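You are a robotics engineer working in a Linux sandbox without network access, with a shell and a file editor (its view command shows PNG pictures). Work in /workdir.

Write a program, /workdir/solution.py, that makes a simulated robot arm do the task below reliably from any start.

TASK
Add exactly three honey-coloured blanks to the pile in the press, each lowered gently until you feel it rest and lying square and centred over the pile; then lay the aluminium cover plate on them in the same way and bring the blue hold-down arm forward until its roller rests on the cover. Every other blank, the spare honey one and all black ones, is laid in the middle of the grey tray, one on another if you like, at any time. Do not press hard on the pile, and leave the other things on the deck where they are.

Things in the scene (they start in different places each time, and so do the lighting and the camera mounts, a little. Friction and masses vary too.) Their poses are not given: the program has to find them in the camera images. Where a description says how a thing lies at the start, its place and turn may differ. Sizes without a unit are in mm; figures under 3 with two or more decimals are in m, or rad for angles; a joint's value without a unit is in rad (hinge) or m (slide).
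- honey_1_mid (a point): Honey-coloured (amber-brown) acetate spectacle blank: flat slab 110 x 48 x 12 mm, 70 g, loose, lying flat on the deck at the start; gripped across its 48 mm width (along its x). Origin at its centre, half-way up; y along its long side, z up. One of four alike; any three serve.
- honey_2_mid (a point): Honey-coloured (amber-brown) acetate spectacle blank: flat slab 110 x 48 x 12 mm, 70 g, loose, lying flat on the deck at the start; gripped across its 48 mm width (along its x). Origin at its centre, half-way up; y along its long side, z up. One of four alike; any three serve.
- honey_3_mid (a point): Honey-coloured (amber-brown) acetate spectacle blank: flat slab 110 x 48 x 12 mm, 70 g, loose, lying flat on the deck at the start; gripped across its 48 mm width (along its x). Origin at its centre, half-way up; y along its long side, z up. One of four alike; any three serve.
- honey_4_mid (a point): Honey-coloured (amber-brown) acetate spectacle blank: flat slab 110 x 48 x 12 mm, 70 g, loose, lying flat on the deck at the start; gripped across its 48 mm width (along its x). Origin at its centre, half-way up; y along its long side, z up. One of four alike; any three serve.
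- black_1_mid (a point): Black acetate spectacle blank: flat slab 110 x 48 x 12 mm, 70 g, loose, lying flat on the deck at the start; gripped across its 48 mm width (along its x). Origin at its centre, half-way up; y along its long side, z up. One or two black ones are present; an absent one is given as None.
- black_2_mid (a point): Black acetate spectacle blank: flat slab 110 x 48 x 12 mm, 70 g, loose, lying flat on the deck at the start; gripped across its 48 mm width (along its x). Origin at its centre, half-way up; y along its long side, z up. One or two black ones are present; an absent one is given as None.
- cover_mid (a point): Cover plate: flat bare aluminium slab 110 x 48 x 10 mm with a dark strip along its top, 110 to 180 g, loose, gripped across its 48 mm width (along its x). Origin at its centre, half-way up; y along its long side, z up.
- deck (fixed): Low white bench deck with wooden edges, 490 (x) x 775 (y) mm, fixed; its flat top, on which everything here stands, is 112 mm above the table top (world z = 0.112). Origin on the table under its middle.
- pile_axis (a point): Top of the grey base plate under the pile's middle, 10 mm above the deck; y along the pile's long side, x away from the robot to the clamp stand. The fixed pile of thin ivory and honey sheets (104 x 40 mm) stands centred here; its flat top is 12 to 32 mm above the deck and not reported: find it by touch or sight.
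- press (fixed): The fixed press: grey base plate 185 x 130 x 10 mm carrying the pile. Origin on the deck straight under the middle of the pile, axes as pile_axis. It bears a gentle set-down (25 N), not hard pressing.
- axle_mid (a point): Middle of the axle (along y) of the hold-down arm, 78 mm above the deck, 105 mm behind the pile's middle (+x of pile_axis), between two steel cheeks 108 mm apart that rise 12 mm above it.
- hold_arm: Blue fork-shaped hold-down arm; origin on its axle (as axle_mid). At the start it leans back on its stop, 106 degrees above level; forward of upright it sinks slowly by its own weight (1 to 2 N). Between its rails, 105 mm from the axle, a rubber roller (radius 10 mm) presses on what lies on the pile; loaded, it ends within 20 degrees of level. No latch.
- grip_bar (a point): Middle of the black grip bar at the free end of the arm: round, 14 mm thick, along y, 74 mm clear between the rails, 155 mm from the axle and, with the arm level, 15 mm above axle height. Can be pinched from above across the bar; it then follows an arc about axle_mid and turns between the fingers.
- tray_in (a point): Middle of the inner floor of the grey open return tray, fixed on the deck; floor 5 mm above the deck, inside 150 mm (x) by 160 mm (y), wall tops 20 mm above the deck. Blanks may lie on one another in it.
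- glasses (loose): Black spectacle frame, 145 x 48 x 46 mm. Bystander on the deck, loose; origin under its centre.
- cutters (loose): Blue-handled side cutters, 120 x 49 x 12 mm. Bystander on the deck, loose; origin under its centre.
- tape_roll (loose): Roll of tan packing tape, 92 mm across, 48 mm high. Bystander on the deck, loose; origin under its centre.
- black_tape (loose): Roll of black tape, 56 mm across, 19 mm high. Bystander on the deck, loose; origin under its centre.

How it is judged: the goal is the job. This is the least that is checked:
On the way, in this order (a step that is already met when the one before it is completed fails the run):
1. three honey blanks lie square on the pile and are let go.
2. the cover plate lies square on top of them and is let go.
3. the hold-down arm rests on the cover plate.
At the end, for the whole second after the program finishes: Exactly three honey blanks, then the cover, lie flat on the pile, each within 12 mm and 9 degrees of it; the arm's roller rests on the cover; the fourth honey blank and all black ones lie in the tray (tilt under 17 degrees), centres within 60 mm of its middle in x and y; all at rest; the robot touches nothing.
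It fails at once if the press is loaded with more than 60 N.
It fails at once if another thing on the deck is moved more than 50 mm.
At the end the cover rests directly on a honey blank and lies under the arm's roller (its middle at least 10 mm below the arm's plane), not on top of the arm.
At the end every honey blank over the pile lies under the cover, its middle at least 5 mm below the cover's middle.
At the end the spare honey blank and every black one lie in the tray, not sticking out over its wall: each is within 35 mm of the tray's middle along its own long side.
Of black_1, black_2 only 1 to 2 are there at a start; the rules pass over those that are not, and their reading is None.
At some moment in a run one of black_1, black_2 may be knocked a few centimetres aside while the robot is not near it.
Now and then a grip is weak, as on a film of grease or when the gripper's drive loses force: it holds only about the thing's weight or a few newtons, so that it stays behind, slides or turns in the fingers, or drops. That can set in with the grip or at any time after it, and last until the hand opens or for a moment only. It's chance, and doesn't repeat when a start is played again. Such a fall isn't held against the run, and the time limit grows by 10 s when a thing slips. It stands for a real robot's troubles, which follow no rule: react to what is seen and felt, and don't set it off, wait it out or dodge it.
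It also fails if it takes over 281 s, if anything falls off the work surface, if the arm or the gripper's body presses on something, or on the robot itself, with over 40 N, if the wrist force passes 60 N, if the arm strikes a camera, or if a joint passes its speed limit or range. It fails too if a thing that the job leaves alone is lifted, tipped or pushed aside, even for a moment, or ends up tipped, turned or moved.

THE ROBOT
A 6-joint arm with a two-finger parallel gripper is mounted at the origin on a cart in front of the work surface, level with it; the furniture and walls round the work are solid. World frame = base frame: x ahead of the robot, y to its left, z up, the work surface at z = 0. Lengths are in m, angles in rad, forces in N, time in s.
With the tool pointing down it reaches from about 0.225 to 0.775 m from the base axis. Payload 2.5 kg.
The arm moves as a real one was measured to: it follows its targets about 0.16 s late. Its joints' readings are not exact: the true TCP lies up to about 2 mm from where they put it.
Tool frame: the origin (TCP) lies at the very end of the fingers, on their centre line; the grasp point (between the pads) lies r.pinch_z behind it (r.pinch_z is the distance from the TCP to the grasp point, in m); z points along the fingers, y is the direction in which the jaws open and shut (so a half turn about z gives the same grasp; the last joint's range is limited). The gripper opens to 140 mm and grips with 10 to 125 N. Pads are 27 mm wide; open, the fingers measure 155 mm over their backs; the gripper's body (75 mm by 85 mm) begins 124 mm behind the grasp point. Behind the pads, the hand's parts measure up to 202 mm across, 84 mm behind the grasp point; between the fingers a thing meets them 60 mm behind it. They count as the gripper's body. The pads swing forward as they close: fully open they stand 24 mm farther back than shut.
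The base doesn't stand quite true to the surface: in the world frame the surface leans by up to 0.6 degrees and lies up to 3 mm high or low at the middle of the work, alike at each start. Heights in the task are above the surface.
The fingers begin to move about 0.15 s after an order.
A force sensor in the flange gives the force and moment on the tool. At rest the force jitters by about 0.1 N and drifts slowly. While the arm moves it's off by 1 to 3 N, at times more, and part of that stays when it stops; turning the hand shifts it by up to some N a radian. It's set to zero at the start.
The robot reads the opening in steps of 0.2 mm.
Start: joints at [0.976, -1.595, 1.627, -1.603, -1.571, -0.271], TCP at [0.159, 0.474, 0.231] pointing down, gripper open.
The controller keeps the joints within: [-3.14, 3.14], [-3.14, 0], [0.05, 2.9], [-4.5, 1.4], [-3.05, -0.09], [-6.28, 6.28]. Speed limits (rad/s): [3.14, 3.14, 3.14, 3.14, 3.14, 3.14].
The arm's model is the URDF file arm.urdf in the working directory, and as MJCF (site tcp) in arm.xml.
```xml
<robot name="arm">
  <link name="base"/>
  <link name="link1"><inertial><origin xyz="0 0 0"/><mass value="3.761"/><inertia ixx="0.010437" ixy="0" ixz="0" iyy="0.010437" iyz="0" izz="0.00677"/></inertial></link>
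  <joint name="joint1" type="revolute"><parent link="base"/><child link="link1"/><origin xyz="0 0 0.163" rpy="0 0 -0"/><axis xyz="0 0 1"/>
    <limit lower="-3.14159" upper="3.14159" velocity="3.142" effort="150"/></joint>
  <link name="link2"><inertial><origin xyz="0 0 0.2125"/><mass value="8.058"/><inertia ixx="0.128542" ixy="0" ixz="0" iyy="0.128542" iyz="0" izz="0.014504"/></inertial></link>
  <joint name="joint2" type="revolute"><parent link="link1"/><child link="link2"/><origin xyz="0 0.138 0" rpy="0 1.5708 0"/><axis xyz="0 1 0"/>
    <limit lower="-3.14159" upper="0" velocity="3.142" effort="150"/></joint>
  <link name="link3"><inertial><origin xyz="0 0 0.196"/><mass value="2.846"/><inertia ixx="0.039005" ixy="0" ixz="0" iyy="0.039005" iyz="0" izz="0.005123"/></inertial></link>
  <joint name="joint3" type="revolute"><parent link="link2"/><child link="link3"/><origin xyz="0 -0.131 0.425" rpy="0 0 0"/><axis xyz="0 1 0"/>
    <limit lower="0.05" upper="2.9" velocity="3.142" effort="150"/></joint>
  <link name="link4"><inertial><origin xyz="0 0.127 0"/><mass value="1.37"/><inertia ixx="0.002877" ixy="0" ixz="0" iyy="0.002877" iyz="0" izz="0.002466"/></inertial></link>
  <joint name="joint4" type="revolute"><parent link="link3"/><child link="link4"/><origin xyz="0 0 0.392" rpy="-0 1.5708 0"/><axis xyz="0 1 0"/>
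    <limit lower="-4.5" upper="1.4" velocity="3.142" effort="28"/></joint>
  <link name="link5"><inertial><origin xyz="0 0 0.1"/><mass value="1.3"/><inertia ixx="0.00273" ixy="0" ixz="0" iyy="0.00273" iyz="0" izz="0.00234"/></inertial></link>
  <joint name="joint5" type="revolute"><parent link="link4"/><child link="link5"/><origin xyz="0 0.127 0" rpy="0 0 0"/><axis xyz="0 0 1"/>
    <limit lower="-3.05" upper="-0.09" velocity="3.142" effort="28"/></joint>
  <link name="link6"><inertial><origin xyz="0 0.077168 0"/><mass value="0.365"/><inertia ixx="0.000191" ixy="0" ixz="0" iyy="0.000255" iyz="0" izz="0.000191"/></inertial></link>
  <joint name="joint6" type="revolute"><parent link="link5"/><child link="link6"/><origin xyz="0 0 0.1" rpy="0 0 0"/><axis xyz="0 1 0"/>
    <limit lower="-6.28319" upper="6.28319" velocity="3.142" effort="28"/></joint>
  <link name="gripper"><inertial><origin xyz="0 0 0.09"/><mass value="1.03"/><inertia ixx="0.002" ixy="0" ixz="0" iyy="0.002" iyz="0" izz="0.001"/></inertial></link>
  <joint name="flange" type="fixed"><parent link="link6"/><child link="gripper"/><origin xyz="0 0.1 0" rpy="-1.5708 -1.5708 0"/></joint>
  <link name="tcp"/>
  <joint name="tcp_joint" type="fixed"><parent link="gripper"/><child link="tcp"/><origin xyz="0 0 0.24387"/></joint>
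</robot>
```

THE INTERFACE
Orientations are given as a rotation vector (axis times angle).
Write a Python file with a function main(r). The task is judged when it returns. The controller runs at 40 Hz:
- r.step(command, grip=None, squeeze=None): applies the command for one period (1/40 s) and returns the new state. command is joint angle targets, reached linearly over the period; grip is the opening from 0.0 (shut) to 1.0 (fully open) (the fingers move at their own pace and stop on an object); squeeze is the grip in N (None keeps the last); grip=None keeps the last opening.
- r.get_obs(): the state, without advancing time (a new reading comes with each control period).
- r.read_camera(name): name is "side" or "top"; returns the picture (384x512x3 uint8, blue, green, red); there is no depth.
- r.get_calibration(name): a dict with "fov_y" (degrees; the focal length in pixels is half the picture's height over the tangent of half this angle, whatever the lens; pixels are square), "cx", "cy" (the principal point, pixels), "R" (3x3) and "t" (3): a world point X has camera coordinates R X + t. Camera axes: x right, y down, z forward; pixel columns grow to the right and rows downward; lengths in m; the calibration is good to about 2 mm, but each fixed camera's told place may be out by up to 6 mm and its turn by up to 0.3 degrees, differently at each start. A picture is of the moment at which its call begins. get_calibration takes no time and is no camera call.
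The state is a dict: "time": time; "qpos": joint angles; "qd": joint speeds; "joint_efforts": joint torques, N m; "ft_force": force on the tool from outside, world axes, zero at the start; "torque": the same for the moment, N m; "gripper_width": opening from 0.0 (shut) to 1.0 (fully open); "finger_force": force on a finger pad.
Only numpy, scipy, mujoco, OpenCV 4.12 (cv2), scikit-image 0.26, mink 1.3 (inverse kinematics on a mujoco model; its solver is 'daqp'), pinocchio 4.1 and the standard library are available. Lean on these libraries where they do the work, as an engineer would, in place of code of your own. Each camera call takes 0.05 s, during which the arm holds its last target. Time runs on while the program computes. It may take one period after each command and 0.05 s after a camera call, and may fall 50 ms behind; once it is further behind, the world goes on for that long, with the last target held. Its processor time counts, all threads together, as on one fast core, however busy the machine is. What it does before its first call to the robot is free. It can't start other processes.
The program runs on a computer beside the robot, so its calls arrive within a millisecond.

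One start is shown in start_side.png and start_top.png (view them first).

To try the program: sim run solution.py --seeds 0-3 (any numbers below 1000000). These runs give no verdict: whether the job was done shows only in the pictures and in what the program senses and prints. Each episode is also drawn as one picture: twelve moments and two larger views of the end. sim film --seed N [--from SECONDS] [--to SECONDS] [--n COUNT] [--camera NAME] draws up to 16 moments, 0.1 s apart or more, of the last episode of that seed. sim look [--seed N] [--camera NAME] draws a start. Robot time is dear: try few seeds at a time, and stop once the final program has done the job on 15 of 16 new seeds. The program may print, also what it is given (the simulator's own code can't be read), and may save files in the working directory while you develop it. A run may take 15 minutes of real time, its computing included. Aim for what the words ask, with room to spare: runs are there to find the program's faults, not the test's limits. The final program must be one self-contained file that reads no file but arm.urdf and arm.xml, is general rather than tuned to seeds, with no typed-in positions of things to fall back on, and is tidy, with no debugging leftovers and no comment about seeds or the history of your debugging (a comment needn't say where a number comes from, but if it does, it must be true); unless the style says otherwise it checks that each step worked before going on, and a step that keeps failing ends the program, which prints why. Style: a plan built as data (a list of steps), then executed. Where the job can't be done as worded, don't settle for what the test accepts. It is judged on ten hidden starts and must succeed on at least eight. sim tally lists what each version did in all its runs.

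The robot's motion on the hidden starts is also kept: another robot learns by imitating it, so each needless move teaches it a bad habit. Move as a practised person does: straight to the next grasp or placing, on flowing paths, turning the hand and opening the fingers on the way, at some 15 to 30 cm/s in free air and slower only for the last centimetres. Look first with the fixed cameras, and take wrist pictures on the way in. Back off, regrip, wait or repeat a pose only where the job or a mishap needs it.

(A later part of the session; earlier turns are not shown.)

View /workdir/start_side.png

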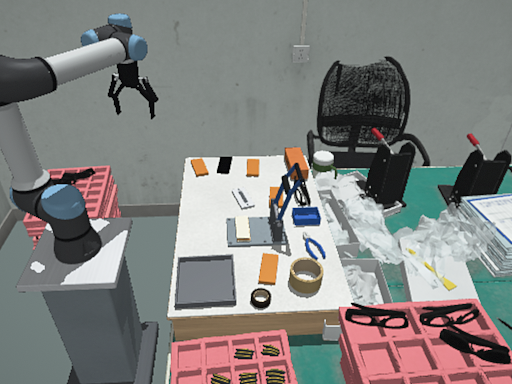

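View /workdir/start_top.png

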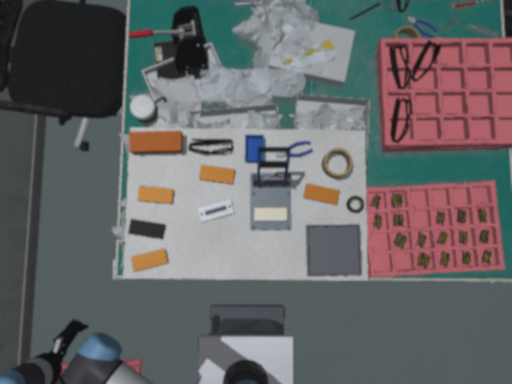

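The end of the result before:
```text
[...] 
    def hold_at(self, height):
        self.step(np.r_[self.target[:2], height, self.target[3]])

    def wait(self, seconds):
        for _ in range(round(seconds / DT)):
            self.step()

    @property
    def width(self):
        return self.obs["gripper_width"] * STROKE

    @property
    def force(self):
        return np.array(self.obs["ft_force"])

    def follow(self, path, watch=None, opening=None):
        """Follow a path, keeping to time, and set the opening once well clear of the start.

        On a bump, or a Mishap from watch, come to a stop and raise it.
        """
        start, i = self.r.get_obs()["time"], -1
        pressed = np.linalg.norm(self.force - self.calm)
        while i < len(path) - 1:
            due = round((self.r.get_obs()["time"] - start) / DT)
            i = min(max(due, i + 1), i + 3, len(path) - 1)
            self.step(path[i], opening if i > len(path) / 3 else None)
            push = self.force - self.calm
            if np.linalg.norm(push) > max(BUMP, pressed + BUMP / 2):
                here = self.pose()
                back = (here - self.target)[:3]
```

View /workdir/pics/look_6.png

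View /workdir/pics/look_7.png

```bash
cd /workdir && sed -n 338,416p solution.py; cat ut.py; ls data | tail -50
```

```bash
cd /workdir && sed -n 700,1400p solution.py | head -330
```

```bash
cd /workdir && sed -n 1030,1400p solution.py
```

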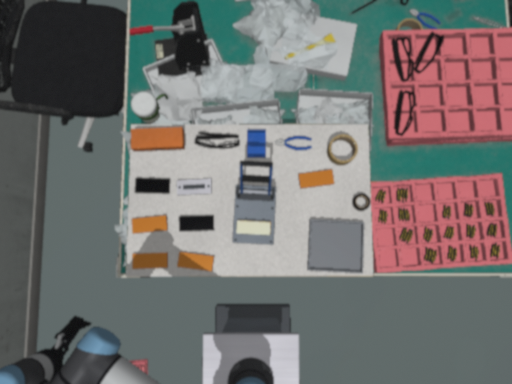

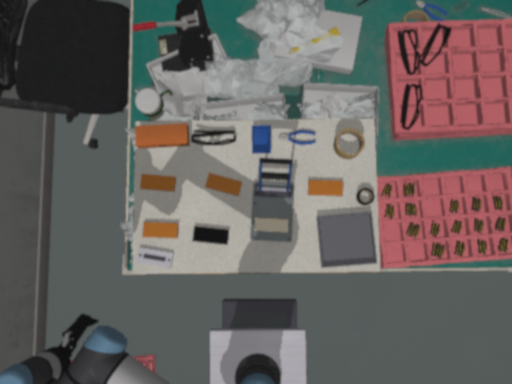

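```text
# ------------------------------------------------------------------------------------- scene

@dataclass(eq=False)
class Slab:
    kind: str
    pose: np.ndarray
    home: np.ndarray = None  # where it lay at the start
    bottom: float = 0.0
    laid: bool = False  # set down at its goal by touch
    unseen: bool = False  # not seen since it was laid
    in_way: bool = False  # it must come off the stack again
    lost: bool = False  # its pose is only a guess
    unsure: bool = False  # it has fallen on something, so its height is only reckoned
    droop: float = 0.0  # how far its lowest corner lies below its middle
    lays: int = 0
    misses: int = 0  # grips in a row that closed on nothing

    def __post_init__(self):
        self.home = self.pose

    @property
    def top(self):
        return self.bottom + THICKNESS[self.kind]

    def corners(self):
        return box_corners(self.pose, SLAB, self.bottom, self.top)


class Scene:
    """What lies where, measured from the first pictures and kept up to date."""

    def __init__(self, r):
        self.top, self.side = Camera(r, "top"), Camera(r, "side")
        above, aside = self.top.picture(), self.side.picture()
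        self.pile_top, self.pile_felt = (PILE_LOWEST + PILE_HIGHEST) / 2, False
        self.arm_angle = LEAN
        self.slabs = []
        self.find_fixtures(above)
        floor = at_height(to_world(self.tray, grid(TRAY_IN * 0.6, 7, 7)), TRAY_FLOOR)
        deck = at_height(to_world(self.deck, grid(DECK, 20, 30)), 0)
        for cam, picture in ((self.top, above), (self.side, aside)):
            cam.deck_warmth = float(np.median(cam.sample(warmth(picture), deck)))
            cam.tray_level = float(np.percentile(cam.sample(brightness(picture), floor), 75))
        self.find_slabs(above)
        self.align_side_camera(aside)
        self.pile_top = self.see_pile_top(aside)
        self.note_clutter(self.top, above)
        self.note_clutter(self.side, aside)

    def find_fixtures(self, picture):
        cam, light = self.top, brightness(picture)
        deck_score = lambda mean: contrasts(mean, DECK, 0.012, 0.018).mean(axis=0)
        ahead = np.array([0.5, 0.0])  # the middle of the arm's reach
        self.deck, _ = cam.search(light, deck_score, ahead, 0.25, 0, [0.0], 0.42, 0.006)
        spots = at_height(to_world(self.deck, grid(DECK, 30, 40)), 0)
        self.white = np.percentile(cam.sample(light, spots), 70)
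        light = np.where(self.deck_mask(0), light / np.float32(self.white), np.float32(1))

        pose, score = cam.search(light, pile_score, self.deck, 0.36, self.pile_top,
                                 turns(24, 4), 0.15, 0.003)
        if score < 0.15:
            raise Failure("the press is not in sight")
        self.press = cam.fit_edges(light, pose, PILE, self.pile_top)
        plate = cam.fit_edges(-light, moved(self.press, PLATE_X), PLATE, PLATE_TOP, self.stand_mask(cam))
        self.press[2] = (self.press[2] + plate[2]) / 2

        light = np.where(self.press_mask(cam), np.float32(1), np.maximum(light, np.float32(0.5)))
        pose, score = cam.search(light, tray_score, self.deck, 0.42, TRAY_WALL, turns(24, 4),
                                 0.10, 0.004)
        if score < 0.15:
            raise Failure("the tray is not in sight")
        self.tray = cam.fit_edges(-light, pose, TRAY_OUT, TRAY_WALL)

    def find_slabs(self, picture):
        cam = self.top
        taken = (self.fixture_mask(cam) > 0) | (self.deck_mask(0.01) == 0)
        honey, light = cam.colour_mask(picture, "honey") * ~taken, self.plain_image(picture, taken)
        for kind, image, score, least, counts in (("honey", honey, honey_score, HONEY_MATCH, [4]),
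                                                  ("black", light, black_score, BLACK_MATCH, [1, 2])):
import numpy as np, cv2, pickle
def load(s): return pickle.load(open(f'data/s{s}.pkl','rb'))
def K(c):
    f=192/np.tan(np.radians(c['fov_y'])/2); return np.array([[f,0,c['cx']],[0,f,c['cy']],[0,0,1]])
def rect(img,c,z,x0=0.25,x1=0.85,y0=-0.42,y1=0.46,res=0.001):
    H=K(c)@np.c_[c['R'][:,0],c['R'][:,1],c['R'][:,2]*z+c['t']]
    A=np.array([[0,-res,x1],[-res,0,y1],[0,0,1]])
    return cv2.warpPerspective(img,H@A,(int((y1-y0)/res),int((x1-x0)/res)),flags=cv2.INTER_CUBIC|cv2.WARP_INVERSE_MAP)
run_520843127.pkl
run_528228282.pkl
run_598923792.pkl
run_683948810.pkl
run_714786843.pkl
run_714938453.pkl
run_734323105.pkl
run_772290224.pkl
run_805214133.pkl
run_834233828.pkl
run_980151359.pkl
run_980792179.pkl
run_981970580.pkl
run_984838002.pkl
s0.pkl
s1.pkl
s10.pkl
s11.pkl
s2.pkl
s3.pkl
s4.pkl
s5.pkl
s6.pkl
s7.pkl
s8.pkl
s9.pkl
sn1799225499749887862.pkl
sn1799225499864312994.pkl
sn1799225499984225690.pkl
sn1799225500027183351.pkl
sn1799225503717046820.pkl
sn1799225503876305394.pkl
sn1799225503948937616.pkl
sn1799225504174746957.pkl
sn1799225507587096358.pkl
sn1799225507589224809.pkl
sn1799225507737452725.pkl
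sn1799225508446806713.pkl
sn1799225511312154652.pkl
sn1799225511613854258.pkl
sn1799225511939798241.pkl
sn1799225513116413583.pkl
sn1799225515129292972.pkl
sn1799225515862228027.pkl
sn1799225516379048816.pkl
sn1799225517307773131.pkl
sn1799225519154732562.pkl
sn1799225519464486423.pkl
sn1799225520361562915.pkl
sn1799225521017461584.pkl
```

```text
                back = (here - self.target)[:3]
                self.step(here + np.r_[0.006 * back / (np.linalg.norm(back) + 0.001), 0])
                self.wait(0.2)
                raise Mishap("bumped into something")
            self.calm += 0.08 * np.clip(push, -1.5, 1.5)
            try:
                if watch:
                    watch(i / len(path))
            except Mishap:
                for k in i + np.cumsum(np.linspace(1, 0, 12)):
                    self.step(np.array([np.interp(k, np.arange(len(path)), c) for c in path.T]))
                raise

    def grip(self, squeeze):
        """Close the fingers and return their gap once they have stopped."""
        self.step(opening=0.0, squeeze=squeeze)
        self.wait(0.15)
        widths = [np.inf] * 3
        while len(widths) < 60 and abs(widths[-3] - self.width) > 0.0005:
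            widths.append(self.width)
            self.step()
        return self.width

    def mask(self, cam, joints=None):
        """The part of a picture that the robot hides."""
        tcp, axes = self.tcp(self.obs["qpos"] if joints is None else joints)
        _, _, shoulder, elbow, wrist1, wrist2, wrist3, _ = self.data.xpos
        sideways = (wrist2 - wrist1) / 0.127
        back, jaw = -axes[:, 2], axes[:, 1] * (self.width / 2 + 0.008)
        limbs = [(shoulder, elbow + 0.131 * sideways, 0.070), (elbow, wrist1, 0.052),
                 (wrist1 - 0.02 * sideways, wrist2, 0.052), (1.2 * wrist2 - 0.2 * wrist3, wrist3, 0.050),
                 (wrist3 + 0.03 * back, tcp + 0.16 * back, 0.050)]
        for finger in (jaw, -jaw):
            knuckle = tcp + 0.10 * back + finger * (1 + 0.02 / np.linalg.norm(finger))
            limbs += [(tcp + finger + 0.01 * back, knuckle, 0.022), (knuckle, tcp + 0.15 * back, 0.028)]
        mask = empty_mask()
        for a, b, radius in limbs:
            ends = np.array([a, b]) + np.r_[self.offset, 0]
            depth = ((ends - cam.centre) @ cam.R[2]).min()
            p, q = np.round(cam.project(ends)).astype(int).tolist()
            cv2.line(mask, p, q, 1, int(2 * radius * cam.focal / depth))
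        return mask

    def sight_cap(self, cam, picture):
        """Where the top camera sees the wrist's cap, less where the joints put it; or None."""
        tcp, _ = self.tcp(self.obs["qpos"])
        view = cam.plan_view(picture, np.r_[tcp[:2], 0], tcp[2] + CAP_HEIGHT, 60, 0.001)
        blue, red = view[..., 0], view[..., 2]
        middle = np.s_[50:71, 50:71]
        cap = (blue - red > 0.6 * np.median((blue - red)[middle])) & (blue > 0.75 * np.median(blue[middle]))
        _, labels, stats, centres = cv2.connectedComponentsWithStats(cap.astype(np.uint8))
        k = labels[60, 60]
        if k == 0 or not all(60 <= side <= 76 for side in stats[k, 2:4]):
            return None
        return (centres[k][::-1] - 60) * 0.001


def swing(opening):
    """How far the fingertips stand back from the TCP at an opening."""
    return np.interp(opening, *SWING)


# --------------------------------------------------------------------------------------- job

@dataclass
class Grip:
    """A way to hold a slab: across its width or, where it is hemmed in, by its ends."""
    by_ends: bool
    aside: float  # the slab's middle from the hand's, along the pads
    opening: float  # of the fingers before they close
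    firm: bool = True  # it has not been felt to weaken

    @property
    def span(self):
        return SLAB[1] if self.by_ends else SLAB[0]

    @property
    def height(self):
        """Of the TCP above the slab's underside."""
        return TIP_GAP - swing(self.span)

    @property
    def turn(self):
        return np.array([0, 0, np.pi / 2 * self.by_ends])


@dataclass(eq=False)
class Step:
    action: str
    slab: Slab = None
    goal: str = None
    tries: int = 0

    def __str__(self):
        return f"lay {self.slab.kind} in the {self.goal}" if self.slab else self.action


def make_plan(scene, start):
    """The tray first, so that nothing is carried over the loaded press; then the press."""
    def by_distance(slabs, point):
        return sorted(slabs, key=lambda s: np.linalg.norm(s.pose[:2] - point[:2]))

    spare, *honey = by_distance(scene.of_kind("honey"), scene.tray)
    return ([Step("lay", s, "tray") for s in by_distance(scene.of_kind("black"), start) + [spare]]
            + [Step("lay", s, "press") for s in by_distance(honey, scene.press) + scene.of_kind("cover")]
            + [Step("close the press"), Step("look over the work")])


class Job:
    def __init__(self, r):
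        self.robot = Robot(r)
        self.scene = Scene(r)
        self.plan = make_plan(self.scene, self.robot.target)
        self.sightings = []  # the offset from the arm's frame to the scene's, seen at the cap
        self.landings = []  # its x, seen at slabs that the fingers have centred and laid
        self.laid_offset = None  # its x as used for the last such slab
        self.finished = set()

    def run(self):
        """Always do the first step not yet done, so that work found undone is done again."""
        actions = {"lay": self.lay, "close the press": self.close_press,
                   "look over the work": self.look_over}
        while step := self.next_step():
            step.tries += 1
            if step.tries > TRIES:
                raise Failure(f"'{step}' failed {TRIES} times")
            try:
                actions[step.action](step)
            except Mishap as mishap:
                print(f"{self.robot.obs['time']:.1f} s, {step}: {mishap}")

    def next_step(self):
        return next((step for step in self.plan if not self.done(step)), None)

    def goal_pose(self, step):
        return self.scene.tray if step.goal == "tray" else self.scene.press

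    def done(self, step):
        if step.action != "lay":
            return step in self.finished
        slab, goal = step.slab, self.goal_pose(step)
        if not slab.laid or slab.lost or slab.in_way:
            return False
        error = np.abs(to_local(goal, slab.pose[:2]))
        if step.goal == "tray":
            reach = 0.018 if slab.kind == "black" else 0.030  # the black ones have more to carry
            return error[0] < reach and covers(goal, TRAY_IN + 0.008, slab.corners()[:, :2]).all()
        reach, turn = (0.006, 4.5) if slab.lays == 1 else (0.009, 7.0)
        return np.hypot(*error) < reach and abs(fold(slab.pose[2] - goal[2])) < np.radians(turn)

    # Looking.

    def hidden(self, cam):
        return self.robot.mask(cam) | self.scene.stand_mask(cam)

    def in_view(self, slab, cam, hidden):
        """The share of a slab that a camera can see."""
        spots = at_height(to_world(slab.pose, grid(SLAB + 0.016, 4, 8)), slab.top)
        return np.mean(cam.sample(hidden, spots) == 0)

    def snap(self, cam):
        """A picture, and the mask of what is hidden in it."""
        robot = self.robot
        robot.obs = robot.r.get_obs()
        picture = cam.picture()
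        if cam is self.scene.top and (sighting := robot.sight_cap(cam, picture)) is not None:
            self.sightings.append(sighting)
        return picture, self.hidden(cam)

    def camera_offset(self):
        # A camera's error in turn tells more at the deck than at the cap, which is nearer to it.
        x, y = 1.15 * np.median(self.sightings, axis=0)
        return np.array([np.median([x] + 2 * self.landings), y])

    def recheck(self, slab, cam, picture, hidden):
        """Compare a slab with a picture; True if it is near enough to where it was."""
        from_above = cam is self.scene.top
        if covers(self.scene.tray, TRAY_IN, slab.pose[:2]):
            allowed, turn = np.array([0.014, 0.028]), 18
        else:
            allowed, turn = np.array([0.007, 0.007 if from_above else 0.012]), 6
        pose = self.scene.locate(slab, cam, picture, hidden, allowed[1] + 0.010, turn + 6)
        fresh, slab.unseen = slab.unseen, False
        if (pose is None or np.any(np.abs(pose[:2] - slab.pose[:2]) > allowed)
                or abs(fold(pose[2] - slab.pose[2])) > np.radians(turn)):
            slab.lost = True
            return False
        if from_above and slab.laid:
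            if fresh and self.laid_offset is not None and abs(pose[0] - slab.pose[0]) < 0.007:
                self.landings.append(self.laid_offset + pose[0] - slab.pose[0])
            slab.pose = pose
        self.check_beneath(slab, cam, picture, hidden)
        return not slab.laid or all(self.done(step) for step in self.plan if step.slab is slab)

    def check_beneath(self, slab, cam, picture, hidden):
        """Mark the top slab in the press for taking off if a blank sticks out from under it."""
        stack = self.scene.stack(self.scene.press)
        if len(stack) > 1 and slab is stack[-1]:
            slab.in_way |= self.scene.sticking_out(cam, picture, hidden) > STRAY_PIXELS

    def lookout(self, path, ahead):
        """A watch for a path that checks the slab last laid, and a black one lying at its end.

        A black blank may be knocked aside, so it is seen just before the arm comes in the way.
        """
        robot, scene = self.robot, self.scene
        far = np.linalg.norm(path[-1, :2] - path[0, :2]) > 0.1
        waiting = [ahead] if far and ahead and ahead.kind == "black" else []

        def watch(progress):
            if not 0.2 < progress < 0.9:
                return
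            due = [s for s in scene.slabs if s.unseen]
            if waiting and np.linalg.norm(robot.target[:2] - path[-1, :2]) < 0.25:
                if self.in_view(ahead, scene.top, robot.mask(scene.top, robot.joints)) < 0.85:
                    due.append(ahead)
            if not due:
                return
            for cam in (scene.top, scene.side) if progress > 0.6 else (scene.top,):
                hidden = self.hidden(cam)
                if seen := [s for s in due if self.in_view(s, cam, hidden) > (0.85 if s.unseen else 0.7)]:
                    picture, hidden = self.snap(cam)
                    waiting[:] = [s for s in waiting if s not in seen]
                    for slab in seen:
                        if not self.recheck(slab, cam, picture, hidden):
                            raise Displaced(f"a {slab.kind} slab is not where it should be")
                    return

        return watch

    def find(self, slab):
        """Search for a lost slab with the top camera, moving the arm out of the way if need be."""
        scene, cam = self.scene, self.scene.top
        for radius, shown in ((0.15, 0.07), (0.22, 0.12), (0.45, 0.16)):
            self.uncover(slab, shown)
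            picture, hidden = self.snap(cam)
            pose = scene.locate(slab, cam, picture, hidden, radius, 90)
            if pose is None:
                continue
            shift = np.linalg.norm(pose[:2] - slab.pose[:2])
            slab.pose = pose
            if shift > 0.012 or not slab.laid:
                scene.settle(slab)
                slab.unsure |= slab.bottom > 0.001
            slab.pose = cam.fit_slab(picture, slab.kind, pose, slab.top, hidden)
            if shift < radius - 0.01 and self.in_view(slab, cam, self.robot.mask(cam)) > 0.8:
                slab.lost = slab.unseen = False
                break
        else:
            raise Mishap(f"cannot see the {slab.kind} slab")
        self.check_beneath(slab, cam, picture, hidden)
        # In falling it may have struck the top of a stack.
        for goal in (scene.press, scene.tray):
            for other in scene.stack(goal)[-1:]:
                touching = covers(other.pose, SLAB, to_world(slab.pose, grid(SLAB, 5, 12))).any()
                if not touching and self.in_view(other, cam, hidden) > 0.85:
                    self.recheck(other, cam, picture, hidden)

    def uncover(self, slab, radius):
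        """Make the shortest move that shows the top camera the deck about a slab."""
        robot, scene = self.robot, self.scene
        area = at_height(slab.pose[:2] + grid(2 * radius + 0.04, 7, 7), slab.top)
        blocked = lambda joints: np.mean(scene.top.sample(robot.mask(scene.top, joints), area) > 0)
        if blocked(robot.obs["qpos"]) < 0.03:
            return
        height = max(robot.target[2], 0.07)
        options = []
        for distance in (0.12, 0.18, 0.26):
            for bearing in np.radians(np.arange(0, 360, 30)):
                xy = robot.target[:2] + distance * rotation(bearing)[:, 0]
                if 0.30 < np.linalg.norm(xy) < 0.72 and xy[0] > 0.2 and self.intrusion(xy) == 0:
                    pose = np.r_[xy, max(height, self.clear_height([xy, xy])), robot.target[3]]
                    options.append((distance + 2 * blocked(robot.solve(pose, 3)), pose))
        pose = min(options, key=lambda option: option[0])[1]
        robot.follow(self.route(pose))
        robot.wait(0.2)

    # Moving.

    def intrusion(self, points, keep_out=KEEP_OUT):
        """How deep points lie in the room that the hand must leave about the press's stand."""
        x, y = to_local(self.scene.press, points).T
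        return np.maximum(np.minimum(x - keep_out[0], keep_out[1] - np.abs(y)), 0)

    def clear_height(self, track, held=None):
        """A height at which the hand and its load pass over everything along a track."""
        line = np.vstack([np.linspace(a, b, 25) for a, b in zip(track, track[1:])])
        swept = (line[:, None] + grid(np.array([0.11, 0.13]), 9, 9)).reshape(-1, 2)
        clear = max(self.scene.heights(swept, held).max() + 0.028, 0.055)
        return clear + (held.droop if held else 0.0)

    def route(self, end, held=None, end_speed=0.0):
        """The path up, round the press's stand, and down to a pose."""
        start, press = self.robot.target, self.scene.press
        turned = max(abs(fold(p[3] - press[2])) for p in (start, end)) > np.radians(40)
        keep_out = KEEP_OUT_TURNED if turned else KEEP_OUT
        x, y = keep_out[0] - 0.015, keep_out[1] + 0.010
        posts = to_world(press, [[0.15, y], [x, y], [x, -y], [0.15, -y]])

        def cost(track):
            legs = [np.linspace(a, b, 20) for a, b in zip(track, track[1:])]
            return sum(np.linalg.norm(leg[-1] - leg[0]) * (1 + 100 * self.intrusion(leg, keep_out).mean())
                       + 0.005 for leg in legs)

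        tracks = [[start[:2], *vias[::way], end[:2]] for n in range(5)
                  for vias in combinations(posts, n) for way in (1, -1)]
        track = min(tracks, key=cost)
        clear = self.clear_height(track, held)
        if covers(moved(press, 0.14), (0.17, 0.14), start[:2]) and start[2] > 0.15:
            clear = on_arm(LEAN, *BAR)[1] + 0.04  # the hand is over the raised hold-down arm
        if np.linalg.norm(end[:2] - start[:2]) < 0.008 and end[2] < start[2] - 0.015:
            return flowing_path([start, np.r_[end[:2], (start[2] + end[2]) / 2, 0], end], end_speed)
        rise, fall = (max(clear, z + 0.035 * (z < clear - 0.015)) for z in (start[2], end[2]))
        run = np.r_[0, np.cumsum(np.linalg.norm(np.diff(track, axis=0), axis=1))]
        heights = np.interp(run, [0, run[-1] + 1e-9], [rise, fall])
        waypoints = [np.r_[p, h, 0] for p, h in zip(track, heights)]
        return flowing_path([start, *waypoints, end], end_speed)

    def hand_pose(self, pose, grip):
        """The hand's (x, y, yaw) when it holds a slab that has a pose."""
        return moved(np.r_[pose[:2], self.hand_yaw((pose + grip.turn)[2])], 0, -grip.aside)

    def hand_yaw(self, yaw):
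        """Of the two equal hand yaws, the one nearer to the present."""
        return self.robot.target[3] + fold(yaw - self.robot.target[3])

    def approach(self, path, opening, target=None):
        """Fly with an empty hand, easing in the latest camera offset on the way."""
        robot, lookout = self.robot, self.lookout(path, target)
```

```text
        def watch(progress):
            if self.sightings and 0.15 < progress < 0.9:
                robot.offset += np.clip(self.camera_offset() - robot.offset, -0.0006, 0.0006)
            lookout(progress)

        robot.follow(path, watch, opening)

    # Laying a slab.

    def lay(self, step):
        slab, scene = step.slab, self.scene
        if not slab.lost and not slab.laid:
            picture, hidden = self.snap(scene.top)
            if self.in_view(slab, scene.top, hidden) > 0.7:
                self.recheck(slab, scene.top, picture, hidden)
        if slab.lost:
            self.find(slab)
            if self.next_step() is not step:
                return
        # One blank cannot be told from another in a stack, so a stack at fault is taken down.
        beneath = [s for s in scene.stack(scene.press) if s is not slab]
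        take_off = slab.laid and step.goal == "press" and bool(beneath)
        slab.unsure |= take_off
        grip = self.choose_grip(slab)
        self.pick(slab, grip)
        if take_off:
            beneath[-1].lost, slab.in_way = True, False
        origin, bottom = slab.pose, slab.bottom
        try:
            if take_off or not self.deliver(slab, grip, self.goal_pose(step)):
                self.place(slab, grip, slab.home, look=False)
        except Mishap:
            self.recover(slab, grip, origin, bottom)
            raise

    def deliver(self, slab, grip, goal):
        """Lay the held slab at its goal; False if something there must be put right first."""
        try:
            self.place(slab, grip, goal)
        except Displaced as mishap:
            print(f"putting the {slab.kind} slab back, as {mishap}")
            return False
        for covered in self.scene.stack(goal):
            covered.unseen = False
        slab.laid = slab.unseen = True
        slab.lays += 1
        return True

    def choose_grip(self, slab):
        """The grip that best keeps the fingers clear of the slab's neighbours."""
        def cost(grip):
            hand = self.hand_pose(slab.pose, grip)
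            total = 2.0 * grip.by_ends + 20 * abs(grip.aside) - 10 * (grip.opening - grip.span)
            for margin, weight in ((0.001, 10), (0.005, 1)):
                inner, outer = grip.span / 2 + 0.002, grip.opening / 2 + 0.008 + margin
                sweep = grid(np.array([outer - inner, 0.027 + 2 * margin]), 10, 8) + [(inner + outer) / 2, 0]
                ground = self.scene.heights(to_world(hand, np.vstack([sweep, -sweep])), slab)
                total += weight * np.sqrt(np.mean(ground > slab.bottom + TIP_GAP))
            knuckles = to_world(hand, grid(np.array([grip.opening + 0.08, 0.09]), 9, 5))
            return total + 20 * np.mean(covers(moved(self.scene.press, 0.135), (0.09, 0.11), knuckles))

        across = [Grip(False, aside, opening) for opening in (0.074, 0.066, 0.058)
                  for aside in (0, 0.008, -0.008, 0.016, -0.016, 0.026, -0.026)]
        ends = [Grip(True, aside, opening) for opening in (0.128, 0.120) for aside in (0, 0.008, -0.008)]
        return min(across + ends, key=cost)

    def pick(self, slab, grip):
        robot = self.robot
        x, y, yaw = self.hand_pose(slab.pose, grip)
        pose = np.array([x, y, max(slab.bottom - 0.005 * slab.misses, 0) + grip.height, yaw])
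        try:
            if slab.unsure:
                self.approach(self.route(pose + [0, 0, 0.024, 0], None, 2 * CREEP), grip.opening, slab)
                self.feel_for_grip(pose[2], grip)
            else:
                self.approach(self.route(pose), grip.opening, slab)
        except Mishap:
            if np.linalg.norm(robot.target[:2] - pose[:2]) < 0.03:
                slab.lost = slab.unsure = True
            raise
        robot.wait(0.05)
        width = robot.grip(LIGHT_SQUEEZE if slab.unsure else SQUEEZE)
        slab.laid = False
        snagged = np.linalg.norm((robot.force - robot.calm)[:2]) > BUMP
        if snagged or abs(width - grip.span) > 0.004:
            slab.lost = slab.unsure = True
            slab.misses += width < grip.span / 2
            self.let_go(grip.opening)
            raise Mishap("a finger is caught" if snagged else f"the fingers closed to {width * 1000:.0f} mm")
        slab.misses = 0
        if slab.unsure:
            robot.step(squeeze=SQUEEZE)
            robot.wait(0.25)

    def feel_for_grip(self, height, grip):
        """Lower the open fingers to a height; if they touch, leave them room to swing shut."""
        robot = self.robot
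        touched = self.feel_down(height, 1.6 * CREEP)
        if touched is not None:
            if touched > height + 0.008:
                raise Mishap("a finger came down on something")
            robot.hold_at(touched + swing(grip.opening) - swing(grip.span))

    def check_grip(self, slab, grip):
        """Raise a Mishap if the slab is gone; else keep its pose up with the hand's."""
        robot = self.robot
        if robot.width < grip.span - 0.006:
            raise Mishap("it slipped from the fingers")
        grip.firm &= robot.obs["finger_force"] > SQUEEZE / 2
        slab.pose = moved(robot.pose()[[0, 1, 3]], 0, grip.aside) - grip.turn

    def place(self, slab, grip, goal, look=True):
        """Carry the held slab to a goal, lower it until it is felt to rest, and let go."""
        robot, scene = self.robot, self.scene
        check = partial(self.check_grip, slab, grip)
        rest = scene.heights(to_world(goal, grid(SLAB * 0.6, 3, 7)), slab, bystanders=False).max()
        lowest = highest = rest
        if unknown := goal is scene.press and not scene.pile_felt:
            lowest += PILE_LOWEST - scene.pile_top
            highest += min(PILE_HIGHEST - scene.pile_top, 0.007)
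        if slab.unsure:
            highest += slab.droop + 0.006
        x, y, yaw = self.hand_pose(goal, grip)
        end = np.array([x, y, highest + grip.height + 0.004, yaw])
        path = self.route(end, slab, CREEP)
        beneath = scene.stack(goal)
        lookout = self.lookout(path, beneath[-1] if beneath else None)
        sagging = False

        def watch(progress):
            nonlocal sagging
            check()
            if not grip.firm and not sagging and progress < 0.85:
                sagging, descent = True, path[len(path) // 2:, 2]
                descent += SAG * np.clip(1 - (descent - end[2]) / 0.035, 0, 1)
            if look:
                lookout(progress)

        robot.follow(path, watch)
        touched = self.feel_down(lowest + grip.height - TIP_GAP, CREEP, check)
        if touched is None and grip.firm:
            touched = self.feel_down(grip.height - TIP_GAP, CREEP, check)
        firm = grip.firm and not slab.unsure and touched is not None
        check()
        self.let_go(min(grip.opening, grip.span + 0.020))

        # Only a firm, square grip tells the height truly: else the slab may have slid or turned.
        surprise = touched - grip.height - rest if firm else 0.0
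        slab.bottom, slab.droop, slab.unsure = rest + surprise, 0.0, False
        self.laid_offset = None if grip.by_ends else robot.offset[0]
        if unknown and firm:
            scene.pile_top, scene.pile_felt = scene.pile_top + surprise, True
            for other in beneath:
                other.bottom += surprise
        elif abs(surprise) > 0.006:
            slab.lost = True
            print(f"the {slab.kind} slab rests {surprise * 1000:+.0f} mm from where expected")

    def feel_down(self, lowest, speed, check=None):
        """Creep down until something is touched and return the hand's height there, or None."""
        robot = self.robot
        forces = [robot.calm[2]] * 4
        while robot.target[2] > lowest:
            robot.step(robot.target - [0, 0, speed * DT, 0])
            if check:
                check()
            forces.append(robot.force[2])
            free = np.median(forces[:-1][-30:])
            # A slab that slides in a weak grip gives only a faint, steady push.
            faint = len(forces) > 18 and np.median(forces[-7:]) - free > TOUCH / 2
            if faint or forces[-1] - free > TOUCH:
                robot.hold_at(robot.pose()[2])
                robot.wait(0.075)
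                if robot.force[2] - free > TOUCH / 2 or faint:
                    return robot.pose()[2]
        return None

    def let_go(self, opening):
        robot = self.robot
        robot.step(opening=opening)
        robot.wait(0.15)

    def recover(self, slab, grip, origin, bottom):
        """After a mishap on the way: set down what is still held, and see if it stayed behind."""
        robot, scene = self.robot, self.scene
        if robot.width > grip.span - 0.006:
            with suppress(Mishap):
                self.feel_down(grip.height - TIP_GAP, 1.6 * CREEP, partial(self.check_grip, slab, grip))
        self.let_go(grip.opening)
        if np.linalg.norm(slab.pose[:2] - origin[:2]) < 0.005:
            slab.bottom = bottom
            robot.wait(0.25)
            picture, hidden = self.snap(scene.side)
            visible = self.in_view(slab, scene.side, hidden) > 0.6
            if visible and self.recheck(slab, scene.side, picture, hidden):
                return
        slab.lost = True
        scene.settle(slab)

    # Closing the press.

    def bar_pose(self, angle, yaw):
        """The hand's pose with the grip bar between its pads."""
        x, height = on_arm(angle, *BAR)
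        return np.r_[to_world(self.scene.press, [x, 0]), height - 0.015, yaw]

    def close_press(self, step):
        robot, scene = self.robot, self.scene
        cover, = scene.of_kind("cover")
        closed = np.arcsin((cover.top + ROLLER_DROP - AXLE[1]) / ROLLER_AT)
        if scene.arm_angle > closed + np.radians(20):
            free = self.pinch_bar()
            self.swing_arm(closed, free)
            self.let_go(0.030)
            self.withdraw()
        # If the bar has slipped from the fingers, the arm may still be sinking.
        angles = []
        while len(angles) < 40:
            angle = scene.see_arm_angle(scene.side.picture(), robot.mask(scene.side))
            if angle is not None:
                scene.arm_angle = LEAN if angle > LEAN - np.radians(5) else angle
                if abs(angle - closed) < np.radians(6):
                    self.finished.add(step)
                    return
            angles.append(scene.arm_angle)
            if len(angles) > 4 and np.ptp(angles[-5:]) < np.radians(1.5):
                break
            robot.wait(0.3)
        raise Mishap("the hold-down arm is not on the cover")

    def pinch_bar(self):
        """Take the grip bar from above; return the force reading from before it was touched."""
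        robot, scene = self.robot, self.scene
        start = robot.target
        # A little ahead of the bar, so that closing draws it off its stop and not into it.
        grip = self.bar_pose(scene.arm_angle - np.radians(0.7), self.hand_yaw(scene.press[2]))
        above = grip + [0, 0, 0.055, 0]
        front = above - np.r_[0.107 * rotation(scene.press[2])[:, 0], 0, 0]
        self.approach(flowing_path([start, start + [0, 0, 0.045, 0], front, above, grip], 0.0), 0.046)
        robot.wait(0.05)
        free = robot.force
        width = robot.grip(LIGHT_SQUEEZE)
        if abs(width - BAR_WIDTH) > 0.006:
            self.let_go(0.046)
            self.withdraw()
            raise Mishap(f"the fingers closed to {width * 1000:.0f} mm on the grip bar")
        return free

    def swing_arm(self, closed, free):
        """Lead the bar along its arc, yielding across it, until the roller is felt to rest."""
        robot, scene = self.robot, self.scene
        yaw, angle, rate = robot.target[3], scene.arm_angle - np.radians(0.7), 0.0
        slow_from, creep = closed + np.radians(1.2), CREEP * 1.2 / BAR[0]
        give, pushes = np.zeros(4), []
        # The bar rolls up between the pads as it turns, so the hand may have to go farther.
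        while angle > closed - np.radians(7) and robot.width > BAR_WIDTH / 2:
            braking = np.sqrt(creep ** 2 + 2 * 1.2 * max(angle - slow_from, 0))
            rate = min(rate + 2.5 * DT, 1.0, braking)
            angle -= rate * DT
            here = self.bar_pose(angle, yaw)
            onward = (self.bar_pose(angle - 1e-3, yaw) - here)[:3]
            onward /= np.linalg.norm(onward)
            force = robot.force - free
            across = force - (force @ onward) * onward
            give[:3] += across * max(1 - 3.0 / (np.linalg.norm(across) + 1e-9), 0) * 0.0005 * DT
            robot.step(here + give)
            pushes.append(-(robot.force - free) @ onward)
            felt = angle < slow_from and pushes[-1] > np.median(pushes[-12:]) + TOUCH
            if felt or pushes[-1] > 20.0:
                robot.hold_at(robot.pose()[2])
                break
        scene.arm_angle = angle

    def withdraw(self):
        """Lift the open fingers off the bar and draw back towards the robot."""
        robot, start = self.robot, self.robot.target
        up = start + [0, 0, 0.06, 0]
        back = np.r_[to_world(self.scene.press, [-0.11, 0]), up[2] + 0.02, up[3]]
        robot.follow(flowing_path([start, up, back], 0.0))

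    def look_over(self, step):
        """Check that neither stack has been knocked out of place."""
        scene, cam = self.scene, self.scene.top
        slab = max((s.slab for s in self.plan if s.goal == "tray"), key=lambda s: s.top)
        if self.in_view(slab, cam, self.hidden(cam)) < 0.6:
            self.uncover(slab, 0.04)
        picture, hidden = self.snap(cam)
        if not self.recheck(slab, cam, picture, hidden):
            raise Mishap("the stack in the tray has moved")
        if scene.sticking_out(cam, picture, self.robot.mask(cam)) > STRAY_PIXELS:
            raise Failure("a blank lies askew in the closed press")
        self.finished.add(step)


def main(r):
    try:
        Job(r).run()
        print("done")
    except Failure as failure:
        print(f"stopped: {failure}")
```

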